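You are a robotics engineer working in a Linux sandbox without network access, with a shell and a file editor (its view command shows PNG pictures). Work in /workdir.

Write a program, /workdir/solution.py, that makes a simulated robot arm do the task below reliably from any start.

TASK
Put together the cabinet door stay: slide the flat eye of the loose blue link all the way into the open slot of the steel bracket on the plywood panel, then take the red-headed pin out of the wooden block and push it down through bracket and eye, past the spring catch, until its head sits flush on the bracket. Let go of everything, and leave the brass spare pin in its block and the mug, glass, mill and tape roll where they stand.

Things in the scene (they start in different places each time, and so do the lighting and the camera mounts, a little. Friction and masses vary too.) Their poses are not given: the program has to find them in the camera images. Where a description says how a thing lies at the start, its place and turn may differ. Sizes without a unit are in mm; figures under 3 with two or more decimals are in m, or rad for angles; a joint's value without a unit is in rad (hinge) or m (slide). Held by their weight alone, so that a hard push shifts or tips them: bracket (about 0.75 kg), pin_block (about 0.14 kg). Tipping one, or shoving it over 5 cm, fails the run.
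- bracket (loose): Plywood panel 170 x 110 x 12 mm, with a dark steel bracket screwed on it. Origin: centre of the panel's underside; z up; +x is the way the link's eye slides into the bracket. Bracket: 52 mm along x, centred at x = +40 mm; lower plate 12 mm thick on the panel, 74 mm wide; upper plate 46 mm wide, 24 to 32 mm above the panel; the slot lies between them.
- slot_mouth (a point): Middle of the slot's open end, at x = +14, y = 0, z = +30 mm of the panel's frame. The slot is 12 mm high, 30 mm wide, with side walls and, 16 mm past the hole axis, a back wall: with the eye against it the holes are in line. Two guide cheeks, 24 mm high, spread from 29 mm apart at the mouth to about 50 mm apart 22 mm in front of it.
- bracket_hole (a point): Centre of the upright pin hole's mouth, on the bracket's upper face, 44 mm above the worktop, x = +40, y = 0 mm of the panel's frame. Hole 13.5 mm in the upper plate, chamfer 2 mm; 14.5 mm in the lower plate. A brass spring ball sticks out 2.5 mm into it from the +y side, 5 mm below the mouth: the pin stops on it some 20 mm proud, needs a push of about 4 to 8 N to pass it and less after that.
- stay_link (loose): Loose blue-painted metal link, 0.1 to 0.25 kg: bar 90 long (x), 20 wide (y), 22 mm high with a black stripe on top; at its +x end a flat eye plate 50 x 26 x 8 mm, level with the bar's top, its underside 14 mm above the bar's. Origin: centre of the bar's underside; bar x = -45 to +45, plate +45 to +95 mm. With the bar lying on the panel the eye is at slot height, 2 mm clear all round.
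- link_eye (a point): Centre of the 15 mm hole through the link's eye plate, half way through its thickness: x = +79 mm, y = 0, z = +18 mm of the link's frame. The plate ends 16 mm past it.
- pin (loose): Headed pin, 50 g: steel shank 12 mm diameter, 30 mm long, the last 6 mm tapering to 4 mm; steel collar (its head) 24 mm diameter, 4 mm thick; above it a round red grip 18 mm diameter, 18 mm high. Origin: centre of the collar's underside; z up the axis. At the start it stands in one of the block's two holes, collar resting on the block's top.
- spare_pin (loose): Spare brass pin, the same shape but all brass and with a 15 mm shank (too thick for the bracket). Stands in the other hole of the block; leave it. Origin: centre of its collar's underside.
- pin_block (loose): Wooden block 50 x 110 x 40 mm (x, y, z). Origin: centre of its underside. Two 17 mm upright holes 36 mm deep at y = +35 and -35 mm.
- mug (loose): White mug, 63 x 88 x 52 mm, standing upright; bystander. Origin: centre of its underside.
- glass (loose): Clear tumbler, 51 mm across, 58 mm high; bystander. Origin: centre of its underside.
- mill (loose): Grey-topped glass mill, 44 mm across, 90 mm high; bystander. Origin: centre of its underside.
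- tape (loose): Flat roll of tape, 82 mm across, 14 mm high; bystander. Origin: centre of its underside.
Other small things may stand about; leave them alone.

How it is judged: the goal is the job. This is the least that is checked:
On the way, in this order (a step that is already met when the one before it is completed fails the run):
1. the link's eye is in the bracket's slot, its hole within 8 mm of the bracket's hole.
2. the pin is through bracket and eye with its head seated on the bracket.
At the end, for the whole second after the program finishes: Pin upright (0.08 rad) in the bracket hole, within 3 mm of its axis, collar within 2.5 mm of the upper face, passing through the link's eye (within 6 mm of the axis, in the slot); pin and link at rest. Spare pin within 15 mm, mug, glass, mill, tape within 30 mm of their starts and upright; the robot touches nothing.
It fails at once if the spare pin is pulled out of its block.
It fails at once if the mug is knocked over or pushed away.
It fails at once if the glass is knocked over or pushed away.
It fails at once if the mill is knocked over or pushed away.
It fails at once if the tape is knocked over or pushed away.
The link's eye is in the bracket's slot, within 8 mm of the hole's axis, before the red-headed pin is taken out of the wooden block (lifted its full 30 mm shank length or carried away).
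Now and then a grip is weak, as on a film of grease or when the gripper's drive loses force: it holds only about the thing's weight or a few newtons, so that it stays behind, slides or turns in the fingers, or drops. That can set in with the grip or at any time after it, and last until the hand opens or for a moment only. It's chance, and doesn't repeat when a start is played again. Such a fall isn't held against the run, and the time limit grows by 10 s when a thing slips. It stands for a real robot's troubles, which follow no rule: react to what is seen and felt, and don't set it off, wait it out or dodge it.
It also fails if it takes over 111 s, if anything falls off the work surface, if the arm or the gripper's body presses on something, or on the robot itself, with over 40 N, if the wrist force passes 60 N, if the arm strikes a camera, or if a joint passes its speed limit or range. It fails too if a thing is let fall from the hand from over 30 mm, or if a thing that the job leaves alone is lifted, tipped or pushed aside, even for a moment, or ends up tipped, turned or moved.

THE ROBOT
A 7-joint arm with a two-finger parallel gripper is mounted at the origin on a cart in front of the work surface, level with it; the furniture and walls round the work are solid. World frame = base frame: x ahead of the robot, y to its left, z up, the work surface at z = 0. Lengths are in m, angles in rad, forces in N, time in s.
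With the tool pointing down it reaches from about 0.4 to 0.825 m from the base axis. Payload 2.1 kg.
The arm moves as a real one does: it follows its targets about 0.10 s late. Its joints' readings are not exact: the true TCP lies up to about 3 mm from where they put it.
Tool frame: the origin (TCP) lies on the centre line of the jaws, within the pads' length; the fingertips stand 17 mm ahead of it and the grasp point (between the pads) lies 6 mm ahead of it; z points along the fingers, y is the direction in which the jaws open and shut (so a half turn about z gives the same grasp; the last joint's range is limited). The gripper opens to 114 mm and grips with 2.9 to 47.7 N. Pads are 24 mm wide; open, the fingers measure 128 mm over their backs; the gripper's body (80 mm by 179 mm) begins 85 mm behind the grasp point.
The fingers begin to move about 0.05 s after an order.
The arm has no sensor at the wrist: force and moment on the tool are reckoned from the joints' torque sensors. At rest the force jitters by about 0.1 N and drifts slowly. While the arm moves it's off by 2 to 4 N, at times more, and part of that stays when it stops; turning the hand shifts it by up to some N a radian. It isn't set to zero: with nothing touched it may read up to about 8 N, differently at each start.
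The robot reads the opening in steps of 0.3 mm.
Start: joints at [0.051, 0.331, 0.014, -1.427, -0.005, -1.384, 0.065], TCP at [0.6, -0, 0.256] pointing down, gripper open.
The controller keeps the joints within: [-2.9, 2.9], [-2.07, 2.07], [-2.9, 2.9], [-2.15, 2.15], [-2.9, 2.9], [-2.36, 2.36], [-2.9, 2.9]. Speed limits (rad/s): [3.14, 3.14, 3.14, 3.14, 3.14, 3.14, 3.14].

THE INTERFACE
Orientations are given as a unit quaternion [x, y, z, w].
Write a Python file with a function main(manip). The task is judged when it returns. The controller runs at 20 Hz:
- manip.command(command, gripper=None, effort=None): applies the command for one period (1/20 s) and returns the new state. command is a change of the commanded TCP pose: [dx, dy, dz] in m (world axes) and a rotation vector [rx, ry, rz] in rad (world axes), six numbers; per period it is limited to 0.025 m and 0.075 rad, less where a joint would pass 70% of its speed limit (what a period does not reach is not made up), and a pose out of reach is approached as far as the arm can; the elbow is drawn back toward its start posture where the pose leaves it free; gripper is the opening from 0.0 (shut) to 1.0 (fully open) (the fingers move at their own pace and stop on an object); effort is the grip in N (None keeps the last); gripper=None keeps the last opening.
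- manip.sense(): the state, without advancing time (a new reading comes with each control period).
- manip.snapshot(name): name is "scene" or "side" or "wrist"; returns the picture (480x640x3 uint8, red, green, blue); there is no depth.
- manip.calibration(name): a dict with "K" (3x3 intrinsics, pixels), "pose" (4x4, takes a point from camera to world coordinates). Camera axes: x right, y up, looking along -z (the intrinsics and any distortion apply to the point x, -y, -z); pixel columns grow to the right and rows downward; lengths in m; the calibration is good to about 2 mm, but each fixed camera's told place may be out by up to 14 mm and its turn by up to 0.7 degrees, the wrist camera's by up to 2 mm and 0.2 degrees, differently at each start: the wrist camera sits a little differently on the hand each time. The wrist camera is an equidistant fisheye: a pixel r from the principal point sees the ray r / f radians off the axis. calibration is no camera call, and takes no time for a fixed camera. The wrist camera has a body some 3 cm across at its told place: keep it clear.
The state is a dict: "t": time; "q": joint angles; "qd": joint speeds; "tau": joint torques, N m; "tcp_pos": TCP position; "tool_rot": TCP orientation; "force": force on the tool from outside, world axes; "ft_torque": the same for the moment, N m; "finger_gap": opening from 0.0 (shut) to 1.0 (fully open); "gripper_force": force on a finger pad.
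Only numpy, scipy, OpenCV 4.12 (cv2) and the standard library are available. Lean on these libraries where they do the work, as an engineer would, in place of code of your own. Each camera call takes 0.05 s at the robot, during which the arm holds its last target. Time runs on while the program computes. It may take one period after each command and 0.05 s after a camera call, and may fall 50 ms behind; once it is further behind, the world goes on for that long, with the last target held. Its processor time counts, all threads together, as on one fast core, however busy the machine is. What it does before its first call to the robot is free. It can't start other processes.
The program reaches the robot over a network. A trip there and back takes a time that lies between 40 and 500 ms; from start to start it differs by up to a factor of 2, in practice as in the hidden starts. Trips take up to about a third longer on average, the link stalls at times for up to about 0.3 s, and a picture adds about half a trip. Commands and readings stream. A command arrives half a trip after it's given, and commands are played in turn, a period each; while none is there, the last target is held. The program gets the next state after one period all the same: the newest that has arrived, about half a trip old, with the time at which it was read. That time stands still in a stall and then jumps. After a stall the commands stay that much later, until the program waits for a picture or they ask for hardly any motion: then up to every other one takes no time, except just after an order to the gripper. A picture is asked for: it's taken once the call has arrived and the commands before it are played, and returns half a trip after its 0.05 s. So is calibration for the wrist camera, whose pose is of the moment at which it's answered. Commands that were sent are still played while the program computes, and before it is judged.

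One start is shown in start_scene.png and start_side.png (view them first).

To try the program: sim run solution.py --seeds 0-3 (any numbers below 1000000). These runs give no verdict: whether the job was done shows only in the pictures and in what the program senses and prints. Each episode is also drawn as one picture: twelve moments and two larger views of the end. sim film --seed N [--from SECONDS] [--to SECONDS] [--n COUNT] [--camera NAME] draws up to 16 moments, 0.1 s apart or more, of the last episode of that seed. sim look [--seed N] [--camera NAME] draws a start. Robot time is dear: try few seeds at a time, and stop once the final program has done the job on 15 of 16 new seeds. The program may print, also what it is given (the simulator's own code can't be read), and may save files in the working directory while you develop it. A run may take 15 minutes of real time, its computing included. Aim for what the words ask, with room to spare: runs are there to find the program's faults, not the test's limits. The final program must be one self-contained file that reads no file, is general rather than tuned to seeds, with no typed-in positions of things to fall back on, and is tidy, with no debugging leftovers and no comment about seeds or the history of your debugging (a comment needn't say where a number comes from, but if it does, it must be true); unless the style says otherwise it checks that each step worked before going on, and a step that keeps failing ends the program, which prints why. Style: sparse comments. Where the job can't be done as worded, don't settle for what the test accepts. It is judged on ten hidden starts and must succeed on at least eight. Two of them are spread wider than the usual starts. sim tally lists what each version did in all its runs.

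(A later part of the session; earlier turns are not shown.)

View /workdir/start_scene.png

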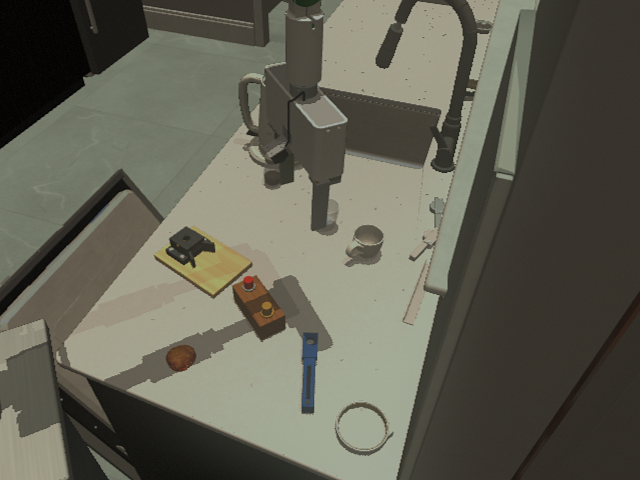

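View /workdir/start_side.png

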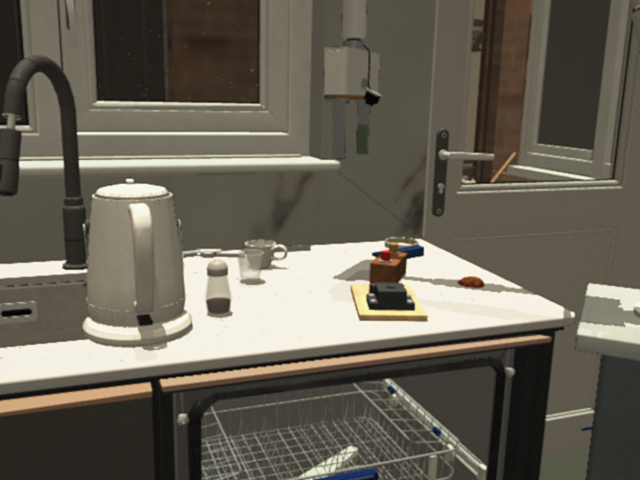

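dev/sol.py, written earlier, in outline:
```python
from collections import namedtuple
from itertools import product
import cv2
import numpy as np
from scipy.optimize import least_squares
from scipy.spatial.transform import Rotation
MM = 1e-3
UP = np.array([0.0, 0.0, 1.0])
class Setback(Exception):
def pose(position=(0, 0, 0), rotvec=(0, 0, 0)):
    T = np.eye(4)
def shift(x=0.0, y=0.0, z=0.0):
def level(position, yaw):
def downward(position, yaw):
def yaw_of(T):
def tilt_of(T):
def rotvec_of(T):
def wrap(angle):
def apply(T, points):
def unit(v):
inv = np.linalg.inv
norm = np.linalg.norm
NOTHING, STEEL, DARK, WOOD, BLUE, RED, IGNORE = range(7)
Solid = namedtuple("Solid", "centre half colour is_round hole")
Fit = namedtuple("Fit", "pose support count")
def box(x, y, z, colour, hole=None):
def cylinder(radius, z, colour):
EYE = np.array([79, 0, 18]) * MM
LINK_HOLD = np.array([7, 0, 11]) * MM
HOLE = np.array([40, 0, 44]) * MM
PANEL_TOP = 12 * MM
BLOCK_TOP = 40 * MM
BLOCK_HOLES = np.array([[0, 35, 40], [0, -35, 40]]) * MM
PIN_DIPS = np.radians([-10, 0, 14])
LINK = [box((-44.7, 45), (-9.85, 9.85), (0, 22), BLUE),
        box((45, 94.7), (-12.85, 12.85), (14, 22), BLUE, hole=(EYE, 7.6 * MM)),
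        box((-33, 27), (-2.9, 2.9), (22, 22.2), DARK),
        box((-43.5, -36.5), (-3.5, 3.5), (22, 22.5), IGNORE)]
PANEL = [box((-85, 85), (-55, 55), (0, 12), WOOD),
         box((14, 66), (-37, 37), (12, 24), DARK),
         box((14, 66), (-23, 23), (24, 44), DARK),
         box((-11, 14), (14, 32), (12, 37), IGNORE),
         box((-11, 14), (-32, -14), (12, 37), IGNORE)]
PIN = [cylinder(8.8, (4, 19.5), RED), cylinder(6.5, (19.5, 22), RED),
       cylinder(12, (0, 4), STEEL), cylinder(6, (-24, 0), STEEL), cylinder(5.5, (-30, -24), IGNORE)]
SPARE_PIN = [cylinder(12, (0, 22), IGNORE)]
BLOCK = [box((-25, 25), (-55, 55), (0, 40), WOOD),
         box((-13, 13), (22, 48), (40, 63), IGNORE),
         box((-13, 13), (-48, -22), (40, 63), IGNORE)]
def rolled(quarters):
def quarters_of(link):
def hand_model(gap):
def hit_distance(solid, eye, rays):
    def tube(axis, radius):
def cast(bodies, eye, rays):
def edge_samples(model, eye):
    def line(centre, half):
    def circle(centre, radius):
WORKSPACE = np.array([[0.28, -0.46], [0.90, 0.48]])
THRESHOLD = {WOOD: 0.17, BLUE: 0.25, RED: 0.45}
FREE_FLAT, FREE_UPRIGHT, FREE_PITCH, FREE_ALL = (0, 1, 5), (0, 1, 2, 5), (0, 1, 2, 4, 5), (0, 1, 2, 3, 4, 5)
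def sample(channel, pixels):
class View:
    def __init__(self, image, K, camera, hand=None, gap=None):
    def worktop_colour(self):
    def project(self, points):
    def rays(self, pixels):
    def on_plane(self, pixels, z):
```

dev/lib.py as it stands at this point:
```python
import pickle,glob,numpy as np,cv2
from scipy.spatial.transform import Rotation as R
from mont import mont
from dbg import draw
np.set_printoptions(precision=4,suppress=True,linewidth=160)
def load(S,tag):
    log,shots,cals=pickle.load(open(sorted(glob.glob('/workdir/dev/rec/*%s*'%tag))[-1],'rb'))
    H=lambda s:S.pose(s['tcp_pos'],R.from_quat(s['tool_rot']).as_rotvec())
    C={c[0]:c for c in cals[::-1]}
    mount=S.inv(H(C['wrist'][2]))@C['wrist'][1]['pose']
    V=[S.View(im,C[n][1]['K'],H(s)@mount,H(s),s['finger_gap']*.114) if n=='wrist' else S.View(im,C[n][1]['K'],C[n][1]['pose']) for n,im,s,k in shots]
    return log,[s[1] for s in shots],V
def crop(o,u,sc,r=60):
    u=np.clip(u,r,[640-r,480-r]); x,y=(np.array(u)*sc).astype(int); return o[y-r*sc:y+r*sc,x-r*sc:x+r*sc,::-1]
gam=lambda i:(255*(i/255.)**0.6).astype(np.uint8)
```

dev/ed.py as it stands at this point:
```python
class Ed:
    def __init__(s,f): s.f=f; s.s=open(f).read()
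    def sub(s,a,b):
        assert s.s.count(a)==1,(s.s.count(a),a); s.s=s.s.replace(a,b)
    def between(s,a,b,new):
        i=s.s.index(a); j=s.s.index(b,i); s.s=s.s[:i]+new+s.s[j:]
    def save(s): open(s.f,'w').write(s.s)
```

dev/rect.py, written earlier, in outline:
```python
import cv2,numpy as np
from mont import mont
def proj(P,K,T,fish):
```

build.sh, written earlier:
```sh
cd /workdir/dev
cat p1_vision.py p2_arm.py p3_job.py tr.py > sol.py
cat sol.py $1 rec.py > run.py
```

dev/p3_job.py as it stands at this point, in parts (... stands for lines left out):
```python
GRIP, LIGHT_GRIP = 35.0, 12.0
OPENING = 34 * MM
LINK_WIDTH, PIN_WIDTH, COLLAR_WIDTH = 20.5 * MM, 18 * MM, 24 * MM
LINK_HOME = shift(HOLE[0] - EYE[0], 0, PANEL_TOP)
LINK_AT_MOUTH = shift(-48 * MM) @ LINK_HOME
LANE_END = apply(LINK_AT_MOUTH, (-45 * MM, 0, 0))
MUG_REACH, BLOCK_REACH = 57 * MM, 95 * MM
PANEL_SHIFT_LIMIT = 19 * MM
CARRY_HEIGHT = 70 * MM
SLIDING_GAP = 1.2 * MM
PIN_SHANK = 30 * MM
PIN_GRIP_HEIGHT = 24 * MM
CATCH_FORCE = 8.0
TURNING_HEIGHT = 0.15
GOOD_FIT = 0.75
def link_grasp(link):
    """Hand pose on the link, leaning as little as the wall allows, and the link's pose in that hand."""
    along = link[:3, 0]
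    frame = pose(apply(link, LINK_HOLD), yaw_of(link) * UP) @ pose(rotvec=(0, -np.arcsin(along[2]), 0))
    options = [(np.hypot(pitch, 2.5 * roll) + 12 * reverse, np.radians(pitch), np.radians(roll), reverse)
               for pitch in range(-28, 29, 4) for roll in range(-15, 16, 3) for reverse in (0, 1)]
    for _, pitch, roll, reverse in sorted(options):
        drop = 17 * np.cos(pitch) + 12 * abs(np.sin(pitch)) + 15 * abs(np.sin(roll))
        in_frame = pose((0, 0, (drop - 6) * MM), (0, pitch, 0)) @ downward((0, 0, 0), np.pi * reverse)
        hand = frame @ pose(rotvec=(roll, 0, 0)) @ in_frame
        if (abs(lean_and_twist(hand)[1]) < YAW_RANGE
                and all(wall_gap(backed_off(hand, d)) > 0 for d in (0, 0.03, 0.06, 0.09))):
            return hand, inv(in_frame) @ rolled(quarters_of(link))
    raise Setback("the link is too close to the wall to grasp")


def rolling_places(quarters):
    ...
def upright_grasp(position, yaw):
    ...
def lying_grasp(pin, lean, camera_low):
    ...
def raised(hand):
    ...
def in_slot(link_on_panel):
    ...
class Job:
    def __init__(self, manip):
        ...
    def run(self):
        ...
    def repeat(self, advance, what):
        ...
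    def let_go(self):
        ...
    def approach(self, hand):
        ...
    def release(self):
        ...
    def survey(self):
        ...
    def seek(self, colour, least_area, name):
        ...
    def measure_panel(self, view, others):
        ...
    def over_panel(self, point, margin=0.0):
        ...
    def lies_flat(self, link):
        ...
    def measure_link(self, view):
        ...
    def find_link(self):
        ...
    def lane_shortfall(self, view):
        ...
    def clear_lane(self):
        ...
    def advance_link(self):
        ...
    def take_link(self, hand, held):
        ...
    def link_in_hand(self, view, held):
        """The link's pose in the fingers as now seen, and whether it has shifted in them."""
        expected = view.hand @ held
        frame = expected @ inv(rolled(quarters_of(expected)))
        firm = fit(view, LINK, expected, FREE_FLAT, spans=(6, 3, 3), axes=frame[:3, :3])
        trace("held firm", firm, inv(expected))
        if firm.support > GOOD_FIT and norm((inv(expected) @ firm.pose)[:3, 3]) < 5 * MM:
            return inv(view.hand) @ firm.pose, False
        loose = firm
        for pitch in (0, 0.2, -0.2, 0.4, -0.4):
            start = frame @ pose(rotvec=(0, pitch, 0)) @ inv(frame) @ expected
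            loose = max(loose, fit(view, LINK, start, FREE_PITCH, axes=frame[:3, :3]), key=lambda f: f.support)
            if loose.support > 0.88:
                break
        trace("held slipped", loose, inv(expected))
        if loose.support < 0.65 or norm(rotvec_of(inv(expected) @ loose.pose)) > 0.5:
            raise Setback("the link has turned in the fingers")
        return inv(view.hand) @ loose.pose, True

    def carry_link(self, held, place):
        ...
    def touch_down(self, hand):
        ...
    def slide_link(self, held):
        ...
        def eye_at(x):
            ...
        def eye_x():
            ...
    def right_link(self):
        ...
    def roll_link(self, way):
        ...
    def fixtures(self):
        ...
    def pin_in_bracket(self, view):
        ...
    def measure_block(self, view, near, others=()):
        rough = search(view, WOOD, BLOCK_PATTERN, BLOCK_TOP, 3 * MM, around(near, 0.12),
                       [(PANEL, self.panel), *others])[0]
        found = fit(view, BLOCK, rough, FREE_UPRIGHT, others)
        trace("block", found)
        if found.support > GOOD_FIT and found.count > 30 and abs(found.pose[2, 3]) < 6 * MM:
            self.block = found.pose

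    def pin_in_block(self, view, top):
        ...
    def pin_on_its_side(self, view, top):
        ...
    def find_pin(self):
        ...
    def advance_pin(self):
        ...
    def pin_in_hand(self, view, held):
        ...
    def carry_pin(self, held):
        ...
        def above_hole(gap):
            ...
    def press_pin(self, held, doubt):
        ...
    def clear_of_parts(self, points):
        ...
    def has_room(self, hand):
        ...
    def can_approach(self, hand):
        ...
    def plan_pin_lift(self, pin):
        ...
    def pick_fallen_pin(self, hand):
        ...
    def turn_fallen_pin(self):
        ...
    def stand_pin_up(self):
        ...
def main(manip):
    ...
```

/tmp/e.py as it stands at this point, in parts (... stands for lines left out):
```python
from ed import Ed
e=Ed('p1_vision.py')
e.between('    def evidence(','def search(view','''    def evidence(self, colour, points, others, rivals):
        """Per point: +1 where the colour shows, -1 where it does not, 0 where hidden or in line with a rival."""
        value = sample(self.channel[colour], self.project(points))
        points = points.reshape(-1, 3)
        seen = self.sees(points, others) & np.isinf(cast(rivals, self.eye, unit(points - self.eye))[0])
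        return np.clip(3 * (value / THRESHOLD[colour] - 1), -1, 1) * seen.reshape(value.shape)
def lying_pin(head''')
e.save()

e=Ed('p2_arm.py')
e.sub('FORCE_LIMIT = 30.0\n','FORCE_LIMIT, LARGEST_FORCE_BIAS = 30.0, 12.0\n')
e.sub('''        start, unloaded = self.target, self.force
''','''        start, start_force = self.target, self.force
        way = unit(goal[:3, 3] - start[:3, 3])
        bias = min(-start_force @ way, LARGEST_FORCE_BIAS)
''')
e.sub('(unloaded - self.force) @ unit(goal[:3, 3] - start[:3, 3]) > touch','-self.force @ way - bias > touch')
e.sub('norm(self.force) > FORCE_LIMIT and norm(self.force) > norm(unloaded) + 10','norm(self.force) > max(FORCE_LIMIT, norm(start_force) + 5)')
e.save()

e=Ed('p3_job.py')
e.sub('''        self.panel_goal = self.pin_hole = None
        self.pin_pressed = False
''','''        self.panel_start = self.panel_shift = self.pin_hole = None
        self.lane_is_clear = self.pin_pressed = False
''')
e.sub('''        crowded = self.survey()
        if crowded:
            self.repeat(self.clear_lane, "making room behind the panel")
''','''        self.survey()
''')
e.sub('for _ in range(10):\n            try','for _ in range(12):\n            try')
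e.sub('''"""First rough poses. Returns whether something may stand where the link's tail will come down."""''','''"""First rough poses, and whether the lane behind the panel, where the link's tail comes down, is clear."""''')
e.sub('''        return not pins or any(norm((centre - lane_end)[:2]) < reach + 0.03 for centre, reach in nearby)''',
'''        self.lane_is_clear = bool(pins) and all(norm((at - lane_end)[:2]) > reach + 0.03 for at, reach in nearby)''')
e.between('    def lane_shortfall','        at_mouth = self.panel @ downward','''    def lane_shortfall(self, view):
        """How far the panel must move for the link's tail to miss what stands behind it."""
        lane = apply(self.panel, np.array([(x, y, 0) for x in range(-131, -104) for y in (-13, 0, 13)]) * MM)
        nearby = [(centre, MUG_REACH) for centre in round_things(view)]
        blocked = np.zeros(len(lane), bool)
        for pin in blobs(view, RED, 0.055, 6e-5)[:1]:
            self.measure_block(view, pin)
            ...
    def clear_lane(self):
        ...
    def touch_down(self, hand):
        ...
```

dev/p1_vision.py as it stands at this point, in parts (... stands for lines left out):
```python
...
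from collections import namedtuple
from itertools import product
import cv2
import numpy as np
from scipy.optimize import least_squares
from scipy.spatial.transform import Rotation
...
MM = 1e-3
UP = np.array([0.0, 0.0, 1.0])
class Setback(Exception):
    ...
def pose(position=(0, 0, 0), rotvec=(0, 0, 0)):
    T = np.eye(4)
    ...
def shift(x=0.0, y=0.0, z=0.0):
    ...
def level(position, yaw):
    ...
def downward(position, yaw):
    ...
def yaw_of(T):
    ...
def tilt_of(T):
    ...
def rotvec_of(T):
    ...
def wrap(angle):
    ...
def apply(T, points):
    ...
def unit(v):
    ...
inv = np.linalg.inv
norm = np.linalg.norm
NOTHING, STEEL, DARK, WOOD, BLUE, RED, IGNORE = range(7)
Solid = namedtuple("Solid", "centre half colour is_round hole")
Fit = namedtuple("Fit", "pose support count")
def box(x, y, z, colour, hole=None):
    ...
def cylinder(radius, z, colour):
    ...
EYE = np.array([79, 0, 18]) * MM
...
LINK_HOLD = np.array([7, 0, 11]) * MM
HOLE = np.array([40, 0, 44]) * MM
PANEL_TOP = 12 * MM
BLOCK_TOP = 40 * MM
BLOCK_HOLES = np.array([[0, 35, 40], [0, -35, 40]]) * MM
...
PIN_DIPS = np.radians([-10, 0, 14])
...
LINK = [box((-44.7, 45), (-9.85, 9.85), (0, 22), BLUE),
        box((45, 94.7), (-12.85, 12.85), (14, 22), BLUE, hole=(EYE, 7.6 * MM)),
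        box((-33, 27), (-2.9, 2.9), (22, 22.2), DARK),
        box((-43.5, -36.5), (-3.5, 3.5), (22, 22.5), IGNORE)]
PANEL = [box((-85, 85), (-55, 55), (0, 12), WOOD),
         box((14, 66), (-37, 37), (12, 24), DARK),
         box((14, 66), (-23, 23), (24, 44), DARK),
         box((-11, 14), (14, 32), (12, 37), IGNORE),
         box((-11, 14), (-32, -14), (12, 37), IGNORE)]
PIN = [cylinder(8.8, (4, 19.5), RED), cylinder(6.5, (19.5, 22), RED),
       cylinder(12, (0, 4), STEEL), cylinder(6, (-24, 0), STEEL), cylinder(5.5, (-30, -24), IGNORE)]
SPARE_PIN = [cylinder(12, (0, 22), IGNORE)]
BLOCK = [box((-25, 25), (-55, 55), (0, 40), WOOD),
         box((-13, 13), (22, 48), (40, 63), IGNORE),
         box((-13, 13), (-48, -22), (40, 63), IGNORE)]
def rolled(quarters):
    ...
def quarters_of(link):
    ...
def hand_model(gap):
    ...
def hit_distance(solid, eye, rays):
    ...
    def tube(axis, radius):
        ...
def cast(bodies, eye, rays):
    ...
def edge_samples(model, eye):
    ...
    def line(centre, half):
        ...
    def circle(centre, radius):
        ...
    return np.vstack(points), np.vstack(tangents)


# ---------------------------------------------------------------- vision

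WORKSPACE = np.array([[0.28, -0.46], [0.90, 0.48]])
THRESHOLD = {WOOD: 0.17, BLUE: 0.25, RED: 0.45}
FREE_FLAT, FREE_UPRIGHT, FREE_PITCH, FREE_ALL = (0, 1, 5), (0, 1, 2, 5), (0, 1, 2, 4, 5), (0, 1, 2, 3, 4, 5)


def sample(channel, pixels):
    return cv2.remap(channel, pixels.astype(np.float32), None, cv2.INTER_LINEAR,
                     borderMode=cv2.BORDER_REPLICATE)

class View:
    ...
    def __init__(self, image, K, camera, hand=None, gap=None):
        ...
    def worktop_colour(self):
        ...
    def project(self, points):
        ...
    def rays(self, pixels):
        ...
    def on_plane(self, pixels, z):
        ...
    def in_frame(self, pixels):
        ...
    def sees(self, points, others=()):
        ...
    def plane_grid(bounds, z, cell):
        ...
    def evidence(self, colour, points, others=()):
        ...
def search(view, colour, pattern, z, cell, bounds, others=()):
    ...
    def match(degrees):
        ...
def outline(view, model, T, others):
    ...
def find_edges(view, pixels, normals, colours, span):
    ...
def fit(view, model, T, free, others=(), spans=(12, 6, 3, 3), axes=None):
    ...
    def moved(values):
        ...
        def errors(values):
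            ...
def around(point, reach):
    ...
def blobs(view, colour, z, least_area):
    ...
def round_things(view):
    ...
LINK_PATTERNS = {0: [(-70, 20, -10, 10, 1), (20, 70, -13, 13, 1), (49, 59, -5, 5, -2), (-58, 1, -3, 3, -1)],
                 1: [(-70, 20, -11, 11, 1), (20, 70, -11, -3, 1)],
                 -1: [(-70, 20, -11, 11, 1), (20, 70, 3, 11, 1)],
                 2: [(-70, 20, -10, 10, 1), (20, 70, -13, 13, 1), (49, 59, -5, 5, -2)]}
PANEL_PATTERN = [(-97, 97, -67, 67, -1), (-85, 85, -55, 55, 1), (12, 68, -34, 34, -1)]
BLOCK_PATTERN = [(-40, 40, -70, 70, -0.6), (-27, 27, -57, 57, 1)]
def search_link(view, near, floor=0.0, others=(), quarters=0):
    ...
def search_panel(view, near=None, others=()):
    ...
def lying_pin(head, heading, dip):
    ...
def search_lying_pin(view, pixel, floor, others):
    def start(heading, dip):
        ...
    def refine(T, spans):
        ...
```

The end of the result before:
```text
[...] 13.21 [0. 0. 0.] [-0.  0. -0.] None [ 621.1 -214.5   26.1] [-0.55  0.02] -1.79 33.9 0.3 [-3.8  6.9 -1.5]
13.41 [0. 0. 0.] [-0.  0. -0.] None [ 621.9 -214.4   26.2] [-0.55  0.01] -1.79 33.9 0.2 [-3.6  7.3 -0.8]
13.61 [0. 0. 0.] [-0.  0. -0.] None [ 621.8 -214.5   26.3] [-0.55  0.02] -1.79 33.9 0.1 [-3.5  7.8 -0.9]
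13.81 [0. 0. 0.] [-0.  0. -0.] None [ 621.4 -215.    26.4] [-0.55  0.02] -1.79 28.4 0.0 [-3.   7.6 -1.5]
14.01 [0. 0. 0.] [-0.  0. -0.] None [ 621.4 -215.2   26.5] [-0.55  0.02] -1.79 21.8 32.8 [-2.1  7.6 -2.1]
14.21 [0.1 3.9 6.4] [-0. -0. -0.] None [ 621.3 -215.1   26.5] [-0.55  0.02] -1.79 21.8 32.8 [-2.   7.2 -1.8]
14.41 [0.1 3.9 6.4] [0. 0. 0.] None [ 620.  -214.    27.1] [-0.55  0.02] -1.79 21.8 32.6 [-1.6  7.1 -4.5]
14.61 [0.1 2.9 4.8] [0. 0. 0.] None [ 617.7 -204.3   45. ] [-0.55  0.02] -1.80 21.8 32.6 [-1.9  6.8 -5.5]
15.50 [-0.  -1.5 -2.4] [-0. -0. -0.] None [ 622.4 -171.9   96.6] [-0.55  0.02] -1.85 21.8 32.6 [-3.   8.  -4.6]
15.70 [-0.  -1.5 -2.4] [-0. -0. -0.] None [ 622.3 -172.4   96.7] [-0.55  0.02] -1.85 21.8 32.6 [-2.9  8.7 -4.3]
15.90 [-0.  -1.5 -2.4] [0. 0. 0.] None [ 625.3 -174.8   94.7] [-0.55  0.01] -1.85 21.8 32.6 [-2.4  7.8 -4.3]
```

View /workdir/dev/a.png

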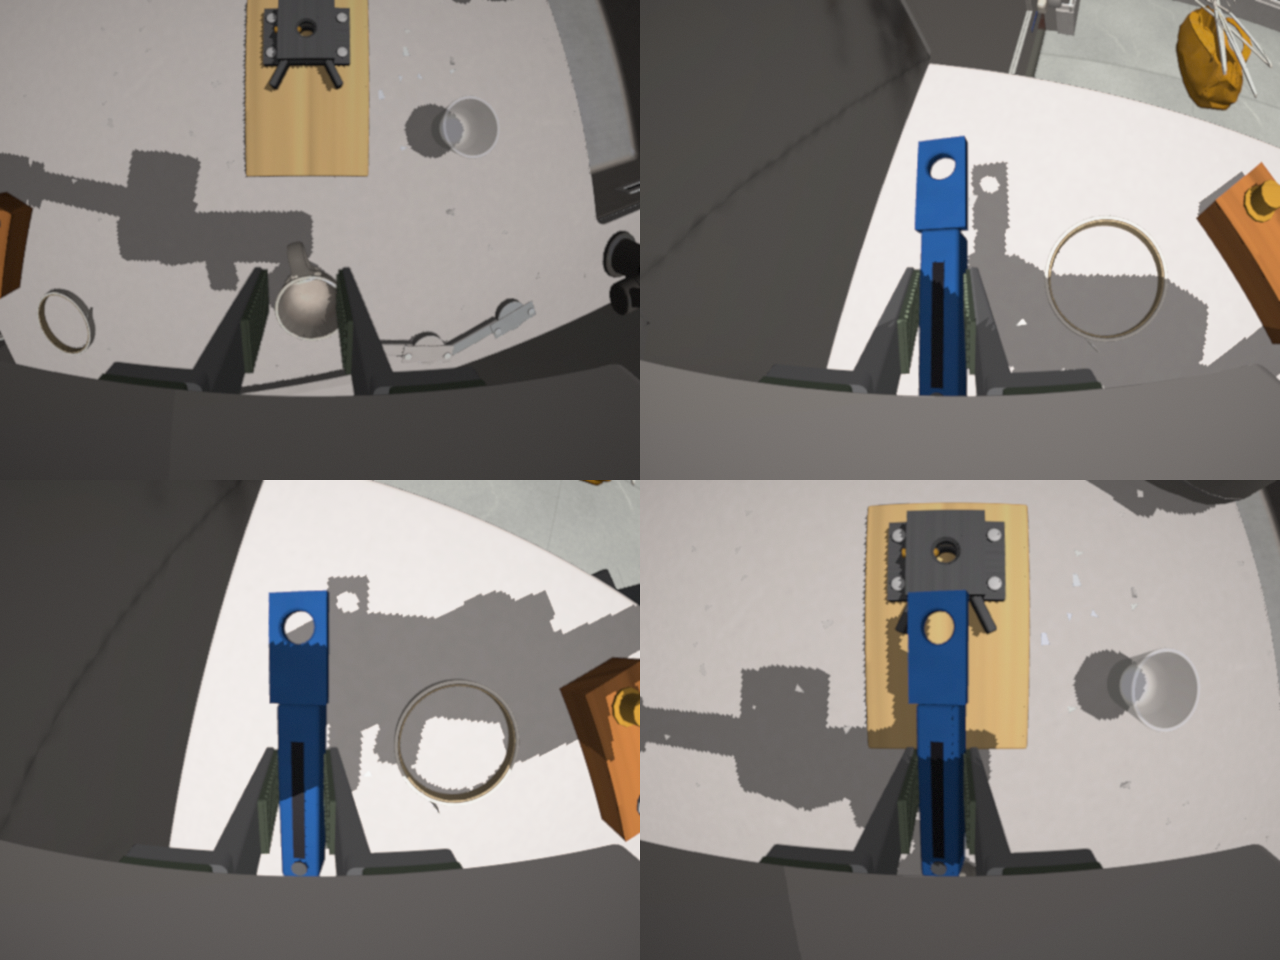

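```bash
cd /workdir/dev; cat > t17.py <<'E'
import sol as S,glob
from lib import *
for f in sorted(glob.glob('rec/*'))[2:]:
    tag=f[4:-4]
    log,I,V=load(S,tag)
    last=None
    for i,v in enumerate(V):
        if v.hand is None: continue
        gap=v.occluders[0][0][1].centre[1]*2-0.009
        if not 0.0195<gap<0.0235 or v.hand[2,3]<0.06: continue
        # best aligned hypothesis over pitch
        best=None
        for pitch in range(-28,29,4):
          for rev in (0,1):
            p=np.radians(pitch); drop=17*np.cos(p)+12*abs(np.sin(p))
            inf=S.pose((0,0,(drop-6)*1e-3),(0,p,0))@S.downward((0,0,0),np.pi*rev)
            e=v.hand@S.inv(inf)@S.rolled(0)
            if abs(e[2,0])>0.04: continue
            a=S.fit(v,S.LINK,e,S.FREE_FLAT,spans=(6,3,3))
            if best is None or a.support>best[0].support: best=(a,e,pitch)
        if best is None: continue
        a,e,pitch=best
        b=S.fit(v,S.LINK,a.pose,(0,1,3,5),spans=(6,3,3),axes=e[:3,:3])
        print(tag,i,'gap %.1f'%(gap*1e3),'pitch',pitch,'handroll %.2f'%np.arcsin(e[2,1]),'firm %.2f'%a.support,(S.inv(e)@a.pose)[:3,3].round(4)*1e3,'rolled %.2f'%b.support,(S.inv(e)@b.pose)[:3,3].round(4)*1e3,S.rotvec_of(S.inv(e)@b.pose).round(3))
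E
python3 t17.py
```

```text
092849_7207 3 gap 19.8 pitch 0 handroll -0.00 firm 0.63 [-1.6 -0.  -0. ] rolled 0.97 [-8.   0.3  0. ] [ 0.014  0.    -0.003]
092849_7207 4 gap 19.8 pitch 0 handroll -0.00 firm 0.67 [-6.5  0.   0. ] rolled 0.98 [-8.1  0.3  0. ] [ 0.015  0.    -0.003]
092851_7839 3 gap 19.8 pitch 0 handroll 0.00 firm 0.87 [-5.3 -1.  -0. ] rolled 0.95 [-7.6 -1.1 -0. ] [-0.007 -0.    -0.006]
092851_7839 4 gap 19.8 pitch 0 handroll -0.00 firm 0.87 [-5.6 -0.8 -0. ] rolled 0.93 [-8.  -1.1 -0. ] [-0.011 -0.    -0.006]
092853_4678 3 gap 20.1 pitch 12 handroll -0.05 firm 0.75 [-6.2  1.1  0. ] rolled 0.97 [-7.1  2.   0. ] [ 0.042 -0.     0.003]
092853_4678 4 gap 20.1 pitch 12 handroll 0.00 firm 0.68 [-1.7  1.   0. ] rolled 0.96 [-7.1  2.1  0. ] [ 0.048 -0.     0.002]
092906_1775 3 gap 19.8 pitch 12 handroll -0.00 firm 0.81 [ 1.1 -1.3 -0. ] rolled 0.82 [ 1.1 -1.9  0. ] [-0.029  0.     0.   ]
092906_1775 5 gap 19.8 pitch 8 handroll 0.00 firm 0.83 [ 0.  -1.3  0. ] rolled 0.83 [-0.1 -1.5  0. ] [-0.007 -0.    -0.001]
092906_1775 7 gap 19.8 pitch 8 handroll -0.00 firm 0.81 [-0.1 -1.3  0. ] rolled 0.83 [-0.2 -1.5 -0. ] [-0.009 -0.    -0.001]
092906_1775 9 gap 19.8 pitch 4 handroll -0.00 firm 0.82 [-1.9 -1.3  0. ] rolled 0.88 [-6.9 -1.4  0. ] [-0.007  0.    -0.   ]
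092906_1775 11 gap 19.8 pitch 0 handroll -0.00 firm 0.88 [-5.5 -1.3  0. ] rolled 0.94 [-7.5 -1.7  0. ] [-0.017  0.     0.001]
092906_1775 13 gap 19.8 pitch 0 handroll 0.00 firm 0.87 [-5.3 -1.3  0. ] rolled 0.91 [-7.6 -1.7  0. ] [-0.016  0.     0.003]
093538_5766 3 gap 19.8 pitch 0 handroll -0.00 firm 1.00 [ 0.2 -0.5  0. ] rolled 1.00 [ 0.2 -0.3  0. ] [ 0.009  0.    -0.001]
093538_5766 4 gap 19.8 pitch 0 handroll 0.00 firm 0.99 [ 0.2 -0.5  0. ] rolled 0.99 [ 0.2 -0.4  0. ] [ 0.005  0.    -0.001]
093541_7207 3 gap 19.8 pitch 0 handroll -0.00 firm 1.00 [-0.7 -0.   0. ] rolled 1.00 [-0.7  0.2  0. ] [ 0.008  0.    -0.004]
093541_7207 4 gap 19.8 pitch 0 handroll -0.00 firm 0.98 [-0.8  0.  -0. ] rolled 0.98 [-0.8  0.1 -0. ] [ 0.003  0.    -0.004]
093545_1775 3 gap 20.1 pitch 16 handroll 0.05 firm 0.94 [-0.5 -1.3 -0. ] rolled 0.94 [-0.5 -1.3 -0. ] [-0.001  0.     0.001]
093545_1775 4 gap 20.1 pitch 16 handroll -0.00 firm 0.94 [-0.6 -1.2  0. ] rolled 0.94 [-0.6 -1.2  0. ] [-0.002  0.     0.   ]
095535_5766 3 gap 19.8 pitch 0 handroll -0.00 firm 1.00 [ 0.  -0.5  0. ] rolled 1.00 [ 0.  -0.4  0. ] [ 0.006  0.    -0.001]
095535_5766 4 gap 19.8 pitch 0 handroll 0.00 firm 0.97 [-0.  -0.5  0. ] rolled 0.97 [-0.  -0.5  0. ] [ 0.003  0.    -0.001]
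095544_1775 3 gap 20.1 pitch 16 handroll 0.05 firm 0.93 [-0.7 -1.   0. ] rolled 0.93 [-0.7 -1.8  0. ] [-0.033  0.     0.006]
095544_1775 4 gap 20.1 pitch 16 handroll -0.00 firm 0.93 [-0.7 -0.9  0. ] rolled 0.93 [-0.7 -1.7  0. ] [-0.037  0.     0.005]
095613_7207 4 gap 19.8 pitch 0 handroll -0.00 firm 1.00 [ 0.2 -0.1 -0. ] rolled 1.00 [ 0.2  0.  -0. ] [ 0.004  0.    -0.001]
095613_7207 5 gap 19.8 pitch 0 handroll 0.00 firm 1.00 [ 0.1 -0.1 -0. ] rolled 1.00 [ 0.1 -0.1 -0. ] [ 0.     0.    -0.001]
100138_7162 3 gap 19.8 pitch 0 handroll 0.00 firm 0.99 [0.3 0.3 0. ] rolled 0.99 [0.3 0.6 0. ] [ 0.014  0.    -0.002]
100143_1876 3 gap 19.8 pitch 0 handroll -0.00 firm 0.99 [ 0.4  0.4 -0. ] rolled 0.99 [0.4 0.7 0. ] [ 0.016  0.    -0.002]
100202_9868 3 gap 19.8 pitch 0 handroll 0.00 firm 0.97 [-0.  0.  0.] rolled 0.95 [0.  0.7 0. ] [ 0.029  0.    -0.003]
100202_9868 4 gap 20.1 pitch 0 handroll 0.00 firm 0.56 [-1.6  1.   0. ] rolled 0.76 [-6.  -7.9  0. ] [-0.432 -0.008 -0.027]
100228_2739 3 gap 19.8 pitch 0 handroll -0.00 firm 0.99 [-0.1  1.   0. ] rolled 0.99 [-0.1  1.5 -0. ] [ 0.02   0.    -0.003]
100927_7162 3 gap 19.8 pitch 0 handroll -0.00 firm 0.99 [0.3 0.3 0. ] rolled 0.99 [ 0.3  0.6 -0. ] [ 0.014  0.    -0.002]
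100927_7162 6 gap 19.8 pitch 0 handroll -0.00 firm 0.81 [0.3 0.2 0. ] rolled 0.86 [0.4 1.2 0. ] [ 0.048 -0.    -0.002]
100927_7162 7 gap 19.8 pitch 0 handroll -0.00 firm 0.83 [0.3 0.2 0. ] rolled 0.85 [0.4 1.2 0. ] [ 0.045 -0.    -0.001]
100939_2739 3 gap 19.8 pitch 0 handroll -0.00 firm 0.99 [-0.2  1.   0. ] rolled 0.99 [-0.1  1.5  0. ] [ 0.02   0.    -0.004]
100939_2739 6 gap 19.8 pitch 0 handroll -0.00 firm 1.00 [0.5 1.  0. ] rolled 1.00 [0.5 1.1 0. ] [ 0.007  0.    -0.003]
100939_2739 7 gap 19.8 pitch 0 handroll -0.00 firm 0.96 [0.4 1.  0. ] rolled 0.96 [ 0.4  0.8 -0. ] [-0.006 -0.    -0.003]
101028_1876 3 gap 19.8 pitch 0 handroll -0.00 firm 0.99 [0.3 0.4 0. ] rolled 0.99 [0.3 0.8 0. ] [ 0.017  0.    -0.003]
101028_1876 7 gap 21.8 pitch 0 handroll -0.00 firm 0.15 [ 1.2 -0.5 -0. ] rolled 0.19 [ 1.2 -1.1 -0. ] [-0.099 -0.    -0.028]
101028_1876 8 gap 21.8 pitch 0 handroll -0.00 firm 0.16 [ 1.  -0.2  0. ] rolled 0.16 [ 1. -1.  0.] [-0.082 -0.    -0.027]
101028_1876 11 gap 19.8 pitch 0 handroll 0.00 firm 0.99 [1.6 0.4 0. ] rolled 0.99 [1.6 0.7 0. ] [ 0.018  0.    -0.005]
101028_1876 12 gap 19.8 pitch 0 handroll -0.00 firm 0.92 [ 1.7  0.5 -0. ] rolled 0.92 [ 1.7  0.9 -0. ] [ 0.019  0.    -0.005]
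112329_0139 3 gap 19.8 pitch 0 handroll -0.00 firm 1.00 [ 0. -0.  0.] rolled 1.00 [ 0.   0.1 -0. ] [ 0.006  0.    -0.001]
112329_0139 4 gap 19.8 pitch 0 handroll 0.00 firm 0.97 [ 0.1  0.  -0. ] rolled 0.97 [ 0.1  0.3 -0. ] [ 0.013  0.    -0.002]
112413_1199 3 gap 20.1 pitch 8 handroll 0.05 firm 0.95 [0.4 0.7 0. ] rolled 0.96 [0.4 0.3 0. ] [-0.018  0.     0.   ]
112413_1199 4 gap 20.1 pitch 8 handroll -0.00 firm 0.95 [0.2 0.9 0. ] rolled 0.95 [0.3 2.1 0. ] [ 0.052 -0.     0.001]
112521_4678 5 gap 20.1 pitch 16 handroll -0.05 firm 1.00 [0.1 1.1 0. ] rolled 1.00 [0.1 2.1 0. ] [ 0.049  0.    -0.003]
112521_4678 6 gap 20.1 pitch 16 handroll 0.00 firm 0.99 [0.1 1.  0. ] rolled 0.99 [0.1 2.1 0. ] [ 0.047  0.    -0.003]
113226_2553 4 gap 21.8 pitch -28 handroll 0.26 firm 0.77 [-0.8  2.   0. ] rolled 0.92 [-1.3 -2.4 -0. ] [-0.208 -0.002 -0.009]
113226_2553 7 gap 21.8 pitch -4 handroll 0.21 firm 0.77 [-1.4  1.7 -0. ] rolled 0.93 [-1.5 -1.8  0. ] [-0.166 -0.001 -0.002]
113226_2553 8 gap 21.8 pitch -4 handroll -0.00 firm 0.73 [-1.3  2.1 -0. ] rolled 0.97 [-1.5 -1.6 -0. ] [-0.171 -0.001 -0.002]
```

```bash
cd /workdir/dev; cat > /tmp/e.py <<'E'
from ed import Ed
e=Ed('p3_job.py')
e.sub('''        in_frame = pose((0, 0, (drop - 6) * MM), (0, pitch, 0)) @ downward((0, 0, 0), np.pi * reverse)
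        hand = frame @ pose(rotvec=(roll, 0, 0)) @ in_frame
''','''        in_frame = (pose(rotvec=(roll, 0, 0)) @ pose((0, 0, (drop - 6) * MM), (0, pitch, 0))
                    @ downward((0, 0, 0), np.pi * reverse))
        hand = frame @ in_frame
''')
e.sub('''        trace("held firm", firm, inv(expected))
''','''        if firm.support < 0.9:
            # Between leaning pads the link may or may not roll to lie flat against them.
            canted = fit(view, LINK, firm.pose, FREE_ROLL, spans=(6, 3, 3), axes=frame[:3, :3])
            firm = canted if canted.support > firm.support + 0.1 else firm
        trace("held firm", firm, inv(expected))
''')
e.save()
e=Ed('p1_vision.py')
e.sub('FREE_FLAT, FREE_UPRIGHT, FREE_PITCH, FREE_ALL = (0, 1, 5), (0, 1, 2, 5), (0, 1, 2, 4, 5), (0, 1, 2, 3, 4, 5)',
'FREE_FLAT, FREE_UPRIGHT, FREE_ALL = (0, 1, 5), (0, 1, 2, 5), (0, 1, 2, 3, 4, 5)\nFREE_ROLL, FREE_PITCH = (0, 1, 3, 5), (0, 1, 2, 4, 5)')
e.save()
E
PYTHONPATH=. python3 /tmp/e.py && sh build.sh && cat > t18.py <<'E'
import sol as S,glob
from lib import *
from rect import *
# block search on recorded wrist views that show the pin in the block
for f in sorted(glob.glob('rec/*'))[2:]:
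    tag=f[4:-4]; log,I,V=load(S,tag)
    P=S.search_panel(V[1])[0]; n=S.fit(V[0],S.PANEL,S.search_panel(V[0])[0],S.FREE_FLAT)
    if n.support>.75: P=n.pose
    r=[]
    for i,v in enumerate(V):
        if v.hand is None: continue
        for pin in S.blobs(v,S.RED,0.055,6e-5)[:1]:
            if S.norm((pin-v.hand[:3,3])[:2])<0.03 and 0.10<v.hand[2,3]<0.125 and S.norm(S.apply(S.inv(P),pin)[:2]-S.HOLE[:2])>0.05:
                b=S.fit(v,S.BLOCK,S.search_block(v,pin,P)[0],S.FREE_UPRIGHT,[(S.PANEL,P)])
                r.append('%d:%.2f/%d z%.1f'%(i,b.support,b.count,b.pose[2,3]*1e3))
    print(tag,r)
E
python3 t18.py
```

```text
092849_7207 ['8:1.00/115 z-0.6']
092851_7839 ['9:1.00/150 z-0.2']
092853_4678 ['8:1.00/108 z-0.1']
092906_1775 []
093538_5766 ['7:1.00/114 z-1.8', '12:0.46/65 z2.4', '13:0.00/40 z0.0', '14:0.00/41 z0.0', '15:0.00/41 z0.0', '16:0.00/41 z0.0']
093541_7207 ['7:1.00/109 z-0.6', '12:0.52/82 z3.8', '13:0.28/57 z0.1', '14:0.28/57 z0.2', '15:0.28/58 z0.2', '16:0.00/63 z0.0']
093545_1775 ['8:1.00/107 z-1.9', '12:0.93/70 z7.2', '13:0.86/80 z-3.5', '14:0.94/79 z6.5', '15:0.91/79 z-0.1', '16:0.76/79 z0.7']
095535_5766 ['7:1.00/114 z-1.8', '11:0.00/54 z0.0', '13:1.00/191 z-1.8']
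095544_1775 ['8:1.00/107 z-1.8', '12:0.77/74 z-107.6', '14:1.00/112 z-1.6']
095613_7207 ['9:1.00/109 z-0.6', '13:0.00/3 z0.0', '15:1.00/110 z-0.4']
100138_7162 []
100143_1876 []
100202_9868 ['10:1.00/151 z-0.3', '18:1.00/156 z0.2']
100228_2739 []
100927_7162 ['12:0.99/147 z0.5']
100939_2739 ['11:0.99/143 z0.6']
101028_1876 ['15:0.99/120 z-0.1']
112329_0139 ['7:1.00/107 z-0.1']
112413_1199 ['8:1.00/111 z0.2']
112521_4678 ['9:1.00/101 z0.1', '13:0.00/52 z0.0', '14:0.00/53 z0.0', '16:1.00/105 z0.0']
113226_2553 ['12:1.00/112 z-1.5']
```

```bash
cd /workdir/dev; cat > /tmp/e.py <<'E'
from ed import Ed
e=Ed('p3_job.py')
e.sub('''        for pin in blobs(view, RED, 0.055, 6e-5)[:1]:
''','''        pins = blobs(view, RED, 0.055, 6e-5) + ([] if self.pin is None else [self.pin[:3, 3]])
        for pin in pins[:1]:
''')
e.sub('''        if found.support > GOOD_FIT and found.count > 30 and abs(found.pose[2, 3]) < 6 * MM:
''','''        if (found.support > GOOD_FIT and found.count > 30 and abs(found.pose[2, 3]) < 6 * MM
                and norm((found.pose[:3, 3] - near)[:2]) < 0.06):
''')
e.save()
E
PYTHONPATH=. python3 /tmp/e.py && sh build.sh && cd .. && sim run dev/run.py --seeds 36,53,73
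```

```text
seed 36: ran (51.84 s, 0.85 s of it while the program computed)
  peaks (forces smoothed over 0.04 s; joint_speed as a share of its limit): {'wrist_N': 16.53, 'joint_speed': 0.4}
  printed:
         3.6 #2 panel [481.6 149.9  -0.8] [0.    0.    1.484] 0.99 274
         3.7 #2 block [480.4 -27.5  -1.3] [-0.    -0.    -2.934] 1.00 166
         3.7 #2 lane [18.]
        13.6 #3 panel [483.4 169.2  -0.7] [0.    0.    1.485] 0.99 274
        13.6 #3 lane [-1.39]
        17.1 #4 link [ 568.6 -218.9   -2.1] [0.    0.    1.661] 1.00 355
        17.1 #4 eye miss [-341.61 -104.31  -27.43]
        20.1 #5 held firm [ 0.1 -0.4  0. ] [ 0. -0.  0.] 1.00 260
        23.0 #6 held firm [ 0.1 -0.4  0. ] [-0.  0. -0.] 0.98 260
        23.1 #6 panel [484.  169.8  -1.5] [0.    0.    1.483] 0.99 269
        26.5 #6 touch [-0.9   2.14]
        29.0 #7 panel [484.3 169.8  -1.3] [0.    0.    1.484] 0.98 183
        29.0 #7 entered [-71.2   0.3  12.5] [-0.    -0.    -0.001] 1.00 203
        31.8 #7 slid [41.4  -0.69 30.65 -1.19 -0.65 -3.61]
        35.0 #8 panel [484.9 171.6  -1.2] [0.    0.    1.482] 1.00 239
        35.0 #8 link in slot [481.8 133.1  10.8] [0.    0.    1.481] 1.00 234
        35.0 #8 eye miss [  0.43  -0.44 -14.  ]
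        36.9 #9 block [480.9 -27.4  -1.1] [-0.    -0.    -2.934] 1.00 184
        36.9 #9 pin in block [ 0.5 35.8 40. ] [0.    0.    2.934] 1.00 69
        38.9 #10 pin gripped [-0.2  0.9 23.1] [-3.142  0.     0.   ] 1.00 29
        39.9 #11 pin slide [ 0.  -0.  -0.6] [ 0.  0. -0.] 0.96 26
        39.9 #11 pin held [ 0.1 -0.2  0. ] [ 0.  0. -0.] 0.96 26
        43.0 #12 pin slide [ 0.   0.  -0.3] [-0.  0.  0.] 0.93 27
        43.0 #12 pin held [ 0.1 -0.   0. ] [-0.  0.  0.] 0.93 27
        43.1 #12 panel [484.9 171.3  -1.6] [0.    0.    1.482] 1.00 204
        47.1 #12 press [-0.66 16.55 -0.55 -0.48 16.55]
        49.9 #13 panel [484.8 171.3  -1.3] [0.    0.    1.484] 0.99 197
        50.0 #13 pin in bracket [39.7 -1.  46.9] [ 0.  0. -0.] 0.96 67
    The link is in the slot and the pin is seated.
    END t=50.4 rec 113650_6266
seed 53: ran (60.09 s, 0.82 s of it while the program computed)
  peaks (forces smoothed over 0.04 s; joint_speed as a share of its limit): {'wrist_N': 19.14, 'joint_speed': 0.39}
  printed:
         3.9 #2 panel [447.9  84.   -1.5] [0.   0.   2.01] 0.98 274
         4.0 #2 block [529.1 -86.9  -6.9] [0.    0.    3.007] 0.88 167
         4.0 #2 lane [16.]
        13.8 #3 panel [440.1 100.9  -1.4] [0.    0.    2.007] 0.99 274
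        13.8 #3 lane [-2.61]
        16.5 #4 link [656.9 -86.5  -2.4] [-0.    -0.    -2.998] 0.98 341
        16.5 #4 eye miss [-278.67  -41.6   -26.94]
        19.6 #5 held firm [ 0.2  0.  -0. ] [-0.     0.    -0.001] 0.90 207
        22.3 #6 held firm [ 0.2  0.1 -0. ] [-0.    -0.    -0.003] 0.93 207
        22.4 #6 panel [440.9 101.8  -1.8] [0.    0.    2.007] 0.98 86
        26.1 #6 touch [-1.04  2.4 ]
        32.0 #7 panel [442.  100.7  -1.1] [0.    0.    2.021] 1.00 291
        32.0 #7 link in slot [480.7  21.8  10.9] [0.    0.    2.024] 1.00 342
        32.0 #7 eye miss [-48.9   -0.24 -14.  ]
        36.3 #8 panel [441.  100.8  -1.4] [0.    0.    2.022] 1.00 201
        36.3 #8 entered [-71.4   0.7  13.3] [-0. -0. -0.] 0.97 203
        38.1 #8 slid [41.8  -0.   31.08  2.85 -3.75 -1.48]
        41.4 #9 panel [441.4 100.6  -1.4] [0.    0.    2.021] 1.00 239
        41.4 #9 link in slot [458.1  64.4  10.6] [0.    0.    2.018] 1.00 234
        41.4 #9 eye miss [ -0.88   0.41 -14.  ]
        43.4 #10 block [528.  -85.7  -1.1] [0.    0.    3.012] 0.99 132
        43.4 #10 pin in block [-0.3 36.1 40. ] [-0.    -0.    -3.012] 0.98 60
        46.4 #11 pin gripped [ 0.6 -0.4 23.5] [-3.142  0.     0.   ] 0.97 29
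        47.4 #12 pin slide [ 0.   0.  -0.3] [ 0.  0. -0.] 1.00 25
        47.4 #12 pin held [ 0.1 -0.1  0. ] [ 0.  0. -0.] 1.00 24
        51.1 #13 pin slide [0.  0.  0.1] [0. 0. 0.] 1.00 25
        51.1 #13 pin held [-0.  -0.1  0. ] [0. 0. 0.] 1.00 24
        51.2 #13 panel [441.7 100.8  -1.2] [0.    0.    2.021] 1.00 206
        55.3 #13 press [-0.24 19.88 -1.65  0.03 19.88]
        58.1 #14 panel [441.7 100.8  -1.2] [0.    0.    2.021] 0.99 197
        58.2 #14 pin in bracket [39.9 -0.8 45.7] [ 0.  0. -0.] 1.00 67
    The link is in the slot and the pin is seated.
    END t=58.5 rec 113712_3592
seed 73: ran (53.03 s, 0.88 s of it while the program computed)
  peaks (forces smoothed over 0.04 s; joint_speed as a share of its limit): {'wrist_N': 14.64, 'joint_speed': 0.34}
  printed:
         3.2 #2 panel [678.5 204.    2. ] [0.   0.   2.06] 0.97 274
         3.3 #2 block [476.9  32.4   0. ] [-0.    -0.    -1.571] 0.00 27
         3.3 #2 lane [0.]
         7.3 #3 link [ 628.7 -211.    -1.5] [-0.    -0.    -2.056] 0.97 343
         7.3 #3 eye miss [-427.25  304.37  -29.49]
        12.6 #4 held firm [ 0.2 -0.7 -0. ] [ 0.    -0.    -0.006] 0.90 230
        18.7 #5 held firm [ 0.2 -0.5  0. ] [ 0.    -0.    -0.006] 0.94 230
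        18.8 #5 panel [678.4 203.8   0.2] [0.    0.    2.063] 0.99 268
        23.3 #5 touch [-1.94  3.48]
        25.7 #6 panel [678.5 203.4   0.3] [0.    0.    2.063] 0.97 279
        25.7 #6 entered [-73.6   1.2  11.9] [ 0.005 -0.003 -0.004] 0.89 175
        27.7 #6 slid [39.84  1.28 30.09  5.94  5.21  5.91]
        32.4 #7 panel [678.3 203.5   0.8] [0.    0.    2.063] 0.91 239
        32.4 #7 link in slot [695.4 169.2  12.8] [0.   0.   2.06] 1.00 227
        32.4 #7 eye miss [  0.68   0.93 -14.  ]
        35.4 #8 block [429.8 -97.1  -1.7] [-0.    -0.    -3.097] 1.00 112
        35.4 #8 pin in block [ -0.2 -34.7  40. ] [0.    0.    3.097] 1.00 67
        37.7 #9 pin gripped [-0.  -0.6 23.5] [-3.142 -0.     0.   ] 1.00 30
        38.8 #10 pin slide [ 0.  -0.   0.1] [ 0. -0.  0.] 1.00 27
        38.8 #10 pin held [-0. -0.  0.] [ 0. -0.  0.] 1.00 26
        43.1 #11 pin slide [ 0.   0.  -0.1] [ 0.  0. -0.] 1.00 27
        43.1 #11 pin held [0.  0.1 0. ] [ 0.  0. -0.] 1.00 27
        43.2 #11 panel [678.8 203.6   0.4] [0.    0.    2.063] 0.98 204
        47.9 #11 press [-1.97 15.11 -0.3  -0.56 15.11]
        51.0 #12 panel [678.1 203.6   0.7] [0.    0.    2.069] 0.98 197
        51.1 #12 pin in bracket [39.7 -0.9 45.7] [0. 0. 0.] 1.00 66
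    The link is in the slot and the pin is seated.
    END t=51.5 rec 113703_2553
seed 36 drawn, picture: /workdir/pics/film_30_36.png
seed 53 drawn, picture: /workdir/pics/film_30_53.png
seed 73 drawn, picture: /workdir/pics/film_30_73.png
3 run
```

View /workdir/pics/film_30_36.png

```bash
cd /workdir; sim tally | tail -4; cd dev; cat > final.py <<'E'
import re
src=''.join(open(f).read() for f in ('p1_vision.py','p2_arm.py','p3_job.py'))
out=[l for l in src.split('\n') if not re.match(r'\s*trace\(',l)]
s='\n'.join(out); assert 'trace' not in s
open('/workdir/solution.py','w').write(s)
E
python3 final.py; cd ..; python3 -m pyflakes solution.py; awk 'length>120{print FILENAME": "FNR": "length}' solution.py; wc solution.py; python3 - <<'E'
import ast,re
s=open('/workdir/solution.py').read(); t=ast.parse(s)
names=set()
for n in ast.walk(t):
    if isinstance(n,ast.FunctionDef): names.add(n.name)
    if isinstance(n,ast.Name) and isinstance(n.ctx,ast.Store): names.add(n.id)
print([n for n in names if len(re.findall(r'\b'+n+r'\b',s))<2])
for f in ast.walk(t):
    if isinstance(f,ast.FunctionDef):
        st={n.id for n in ast.walk(f) if isinstance(n,ast.Name) and isinstance(n.ctx,ast.Store)}|{a.arg for a in f.args.args}
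        ld={n.id for n in ast.walk(f) if isinstance(n,ast.Name) and isinstance(n.ctx,ast.Load)}
        if st-ld-{'_'}: print(f.name,st-ld-{'_'})
E
```

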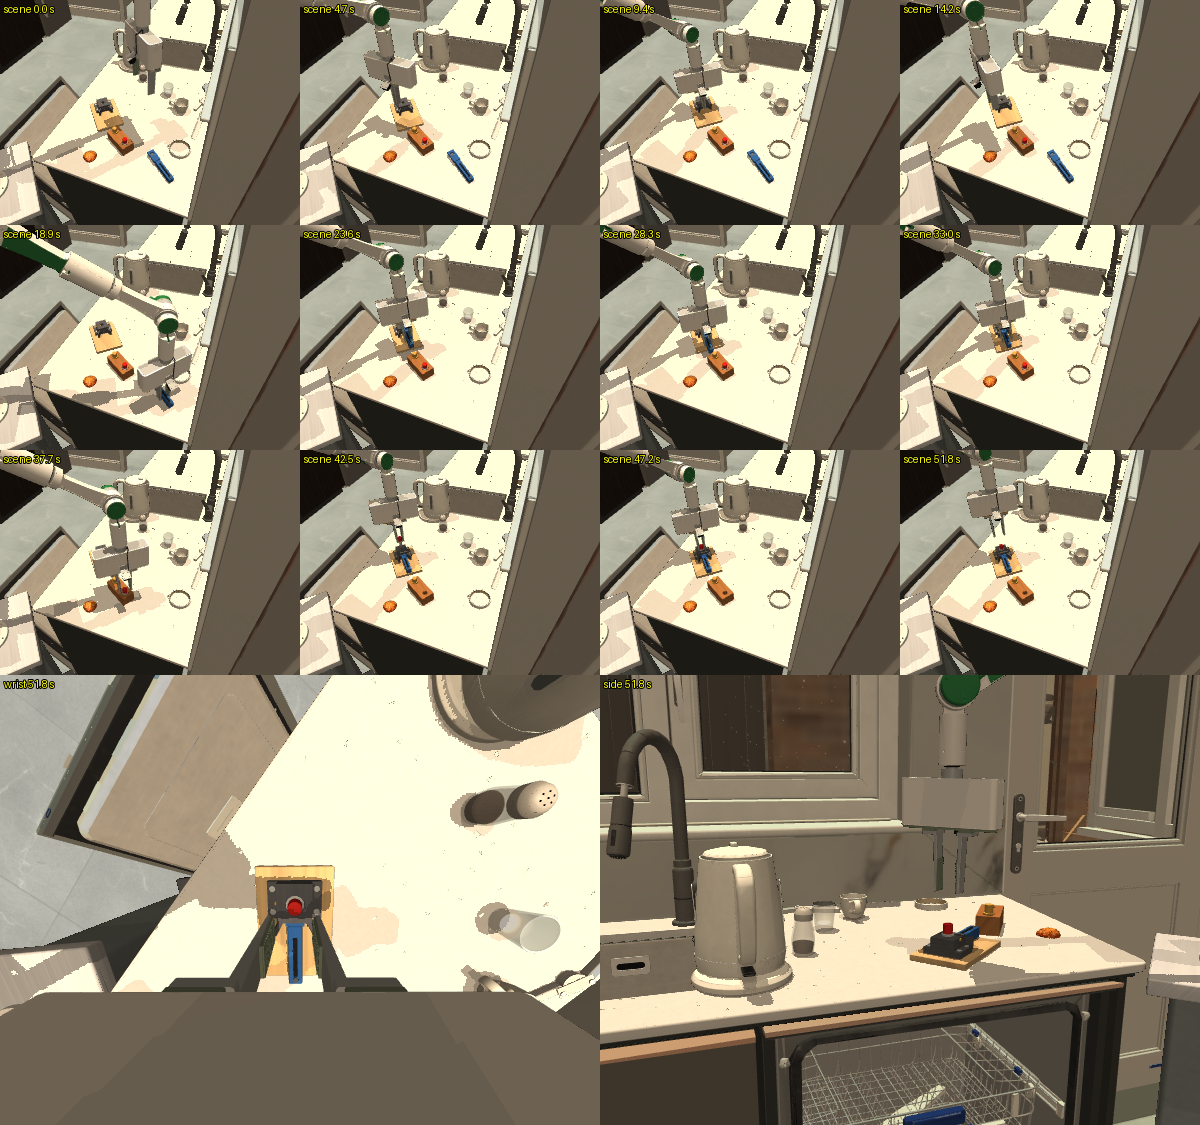

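```text
version 9, dev/run.py: 4 runs, on seeds 1,36,43,69; peak wrist force 60 N, highest fall 46 mm, largest shift of a thing to be left alone 0 mm
version 10, dev/run.py: 3 runs, on seeds 36,53,73; peak wrist force 60 N, highest fall 2 mm, largest shift of a thing to be left alone 1 mm
version 11, dev/run.py: 3 runs, on seeds 36,53,73; peak wrist force 19 N, highest fall 0 mm, largest shift of a thing to be left alone 2 mm
The program as it stands hasn't run.
solution.py: 1111: 121
 1323  7251 60518 solution.py
['main']
blobs {'count'}
link_in_hand {'self'}
pin_in_hand {'self'}
```

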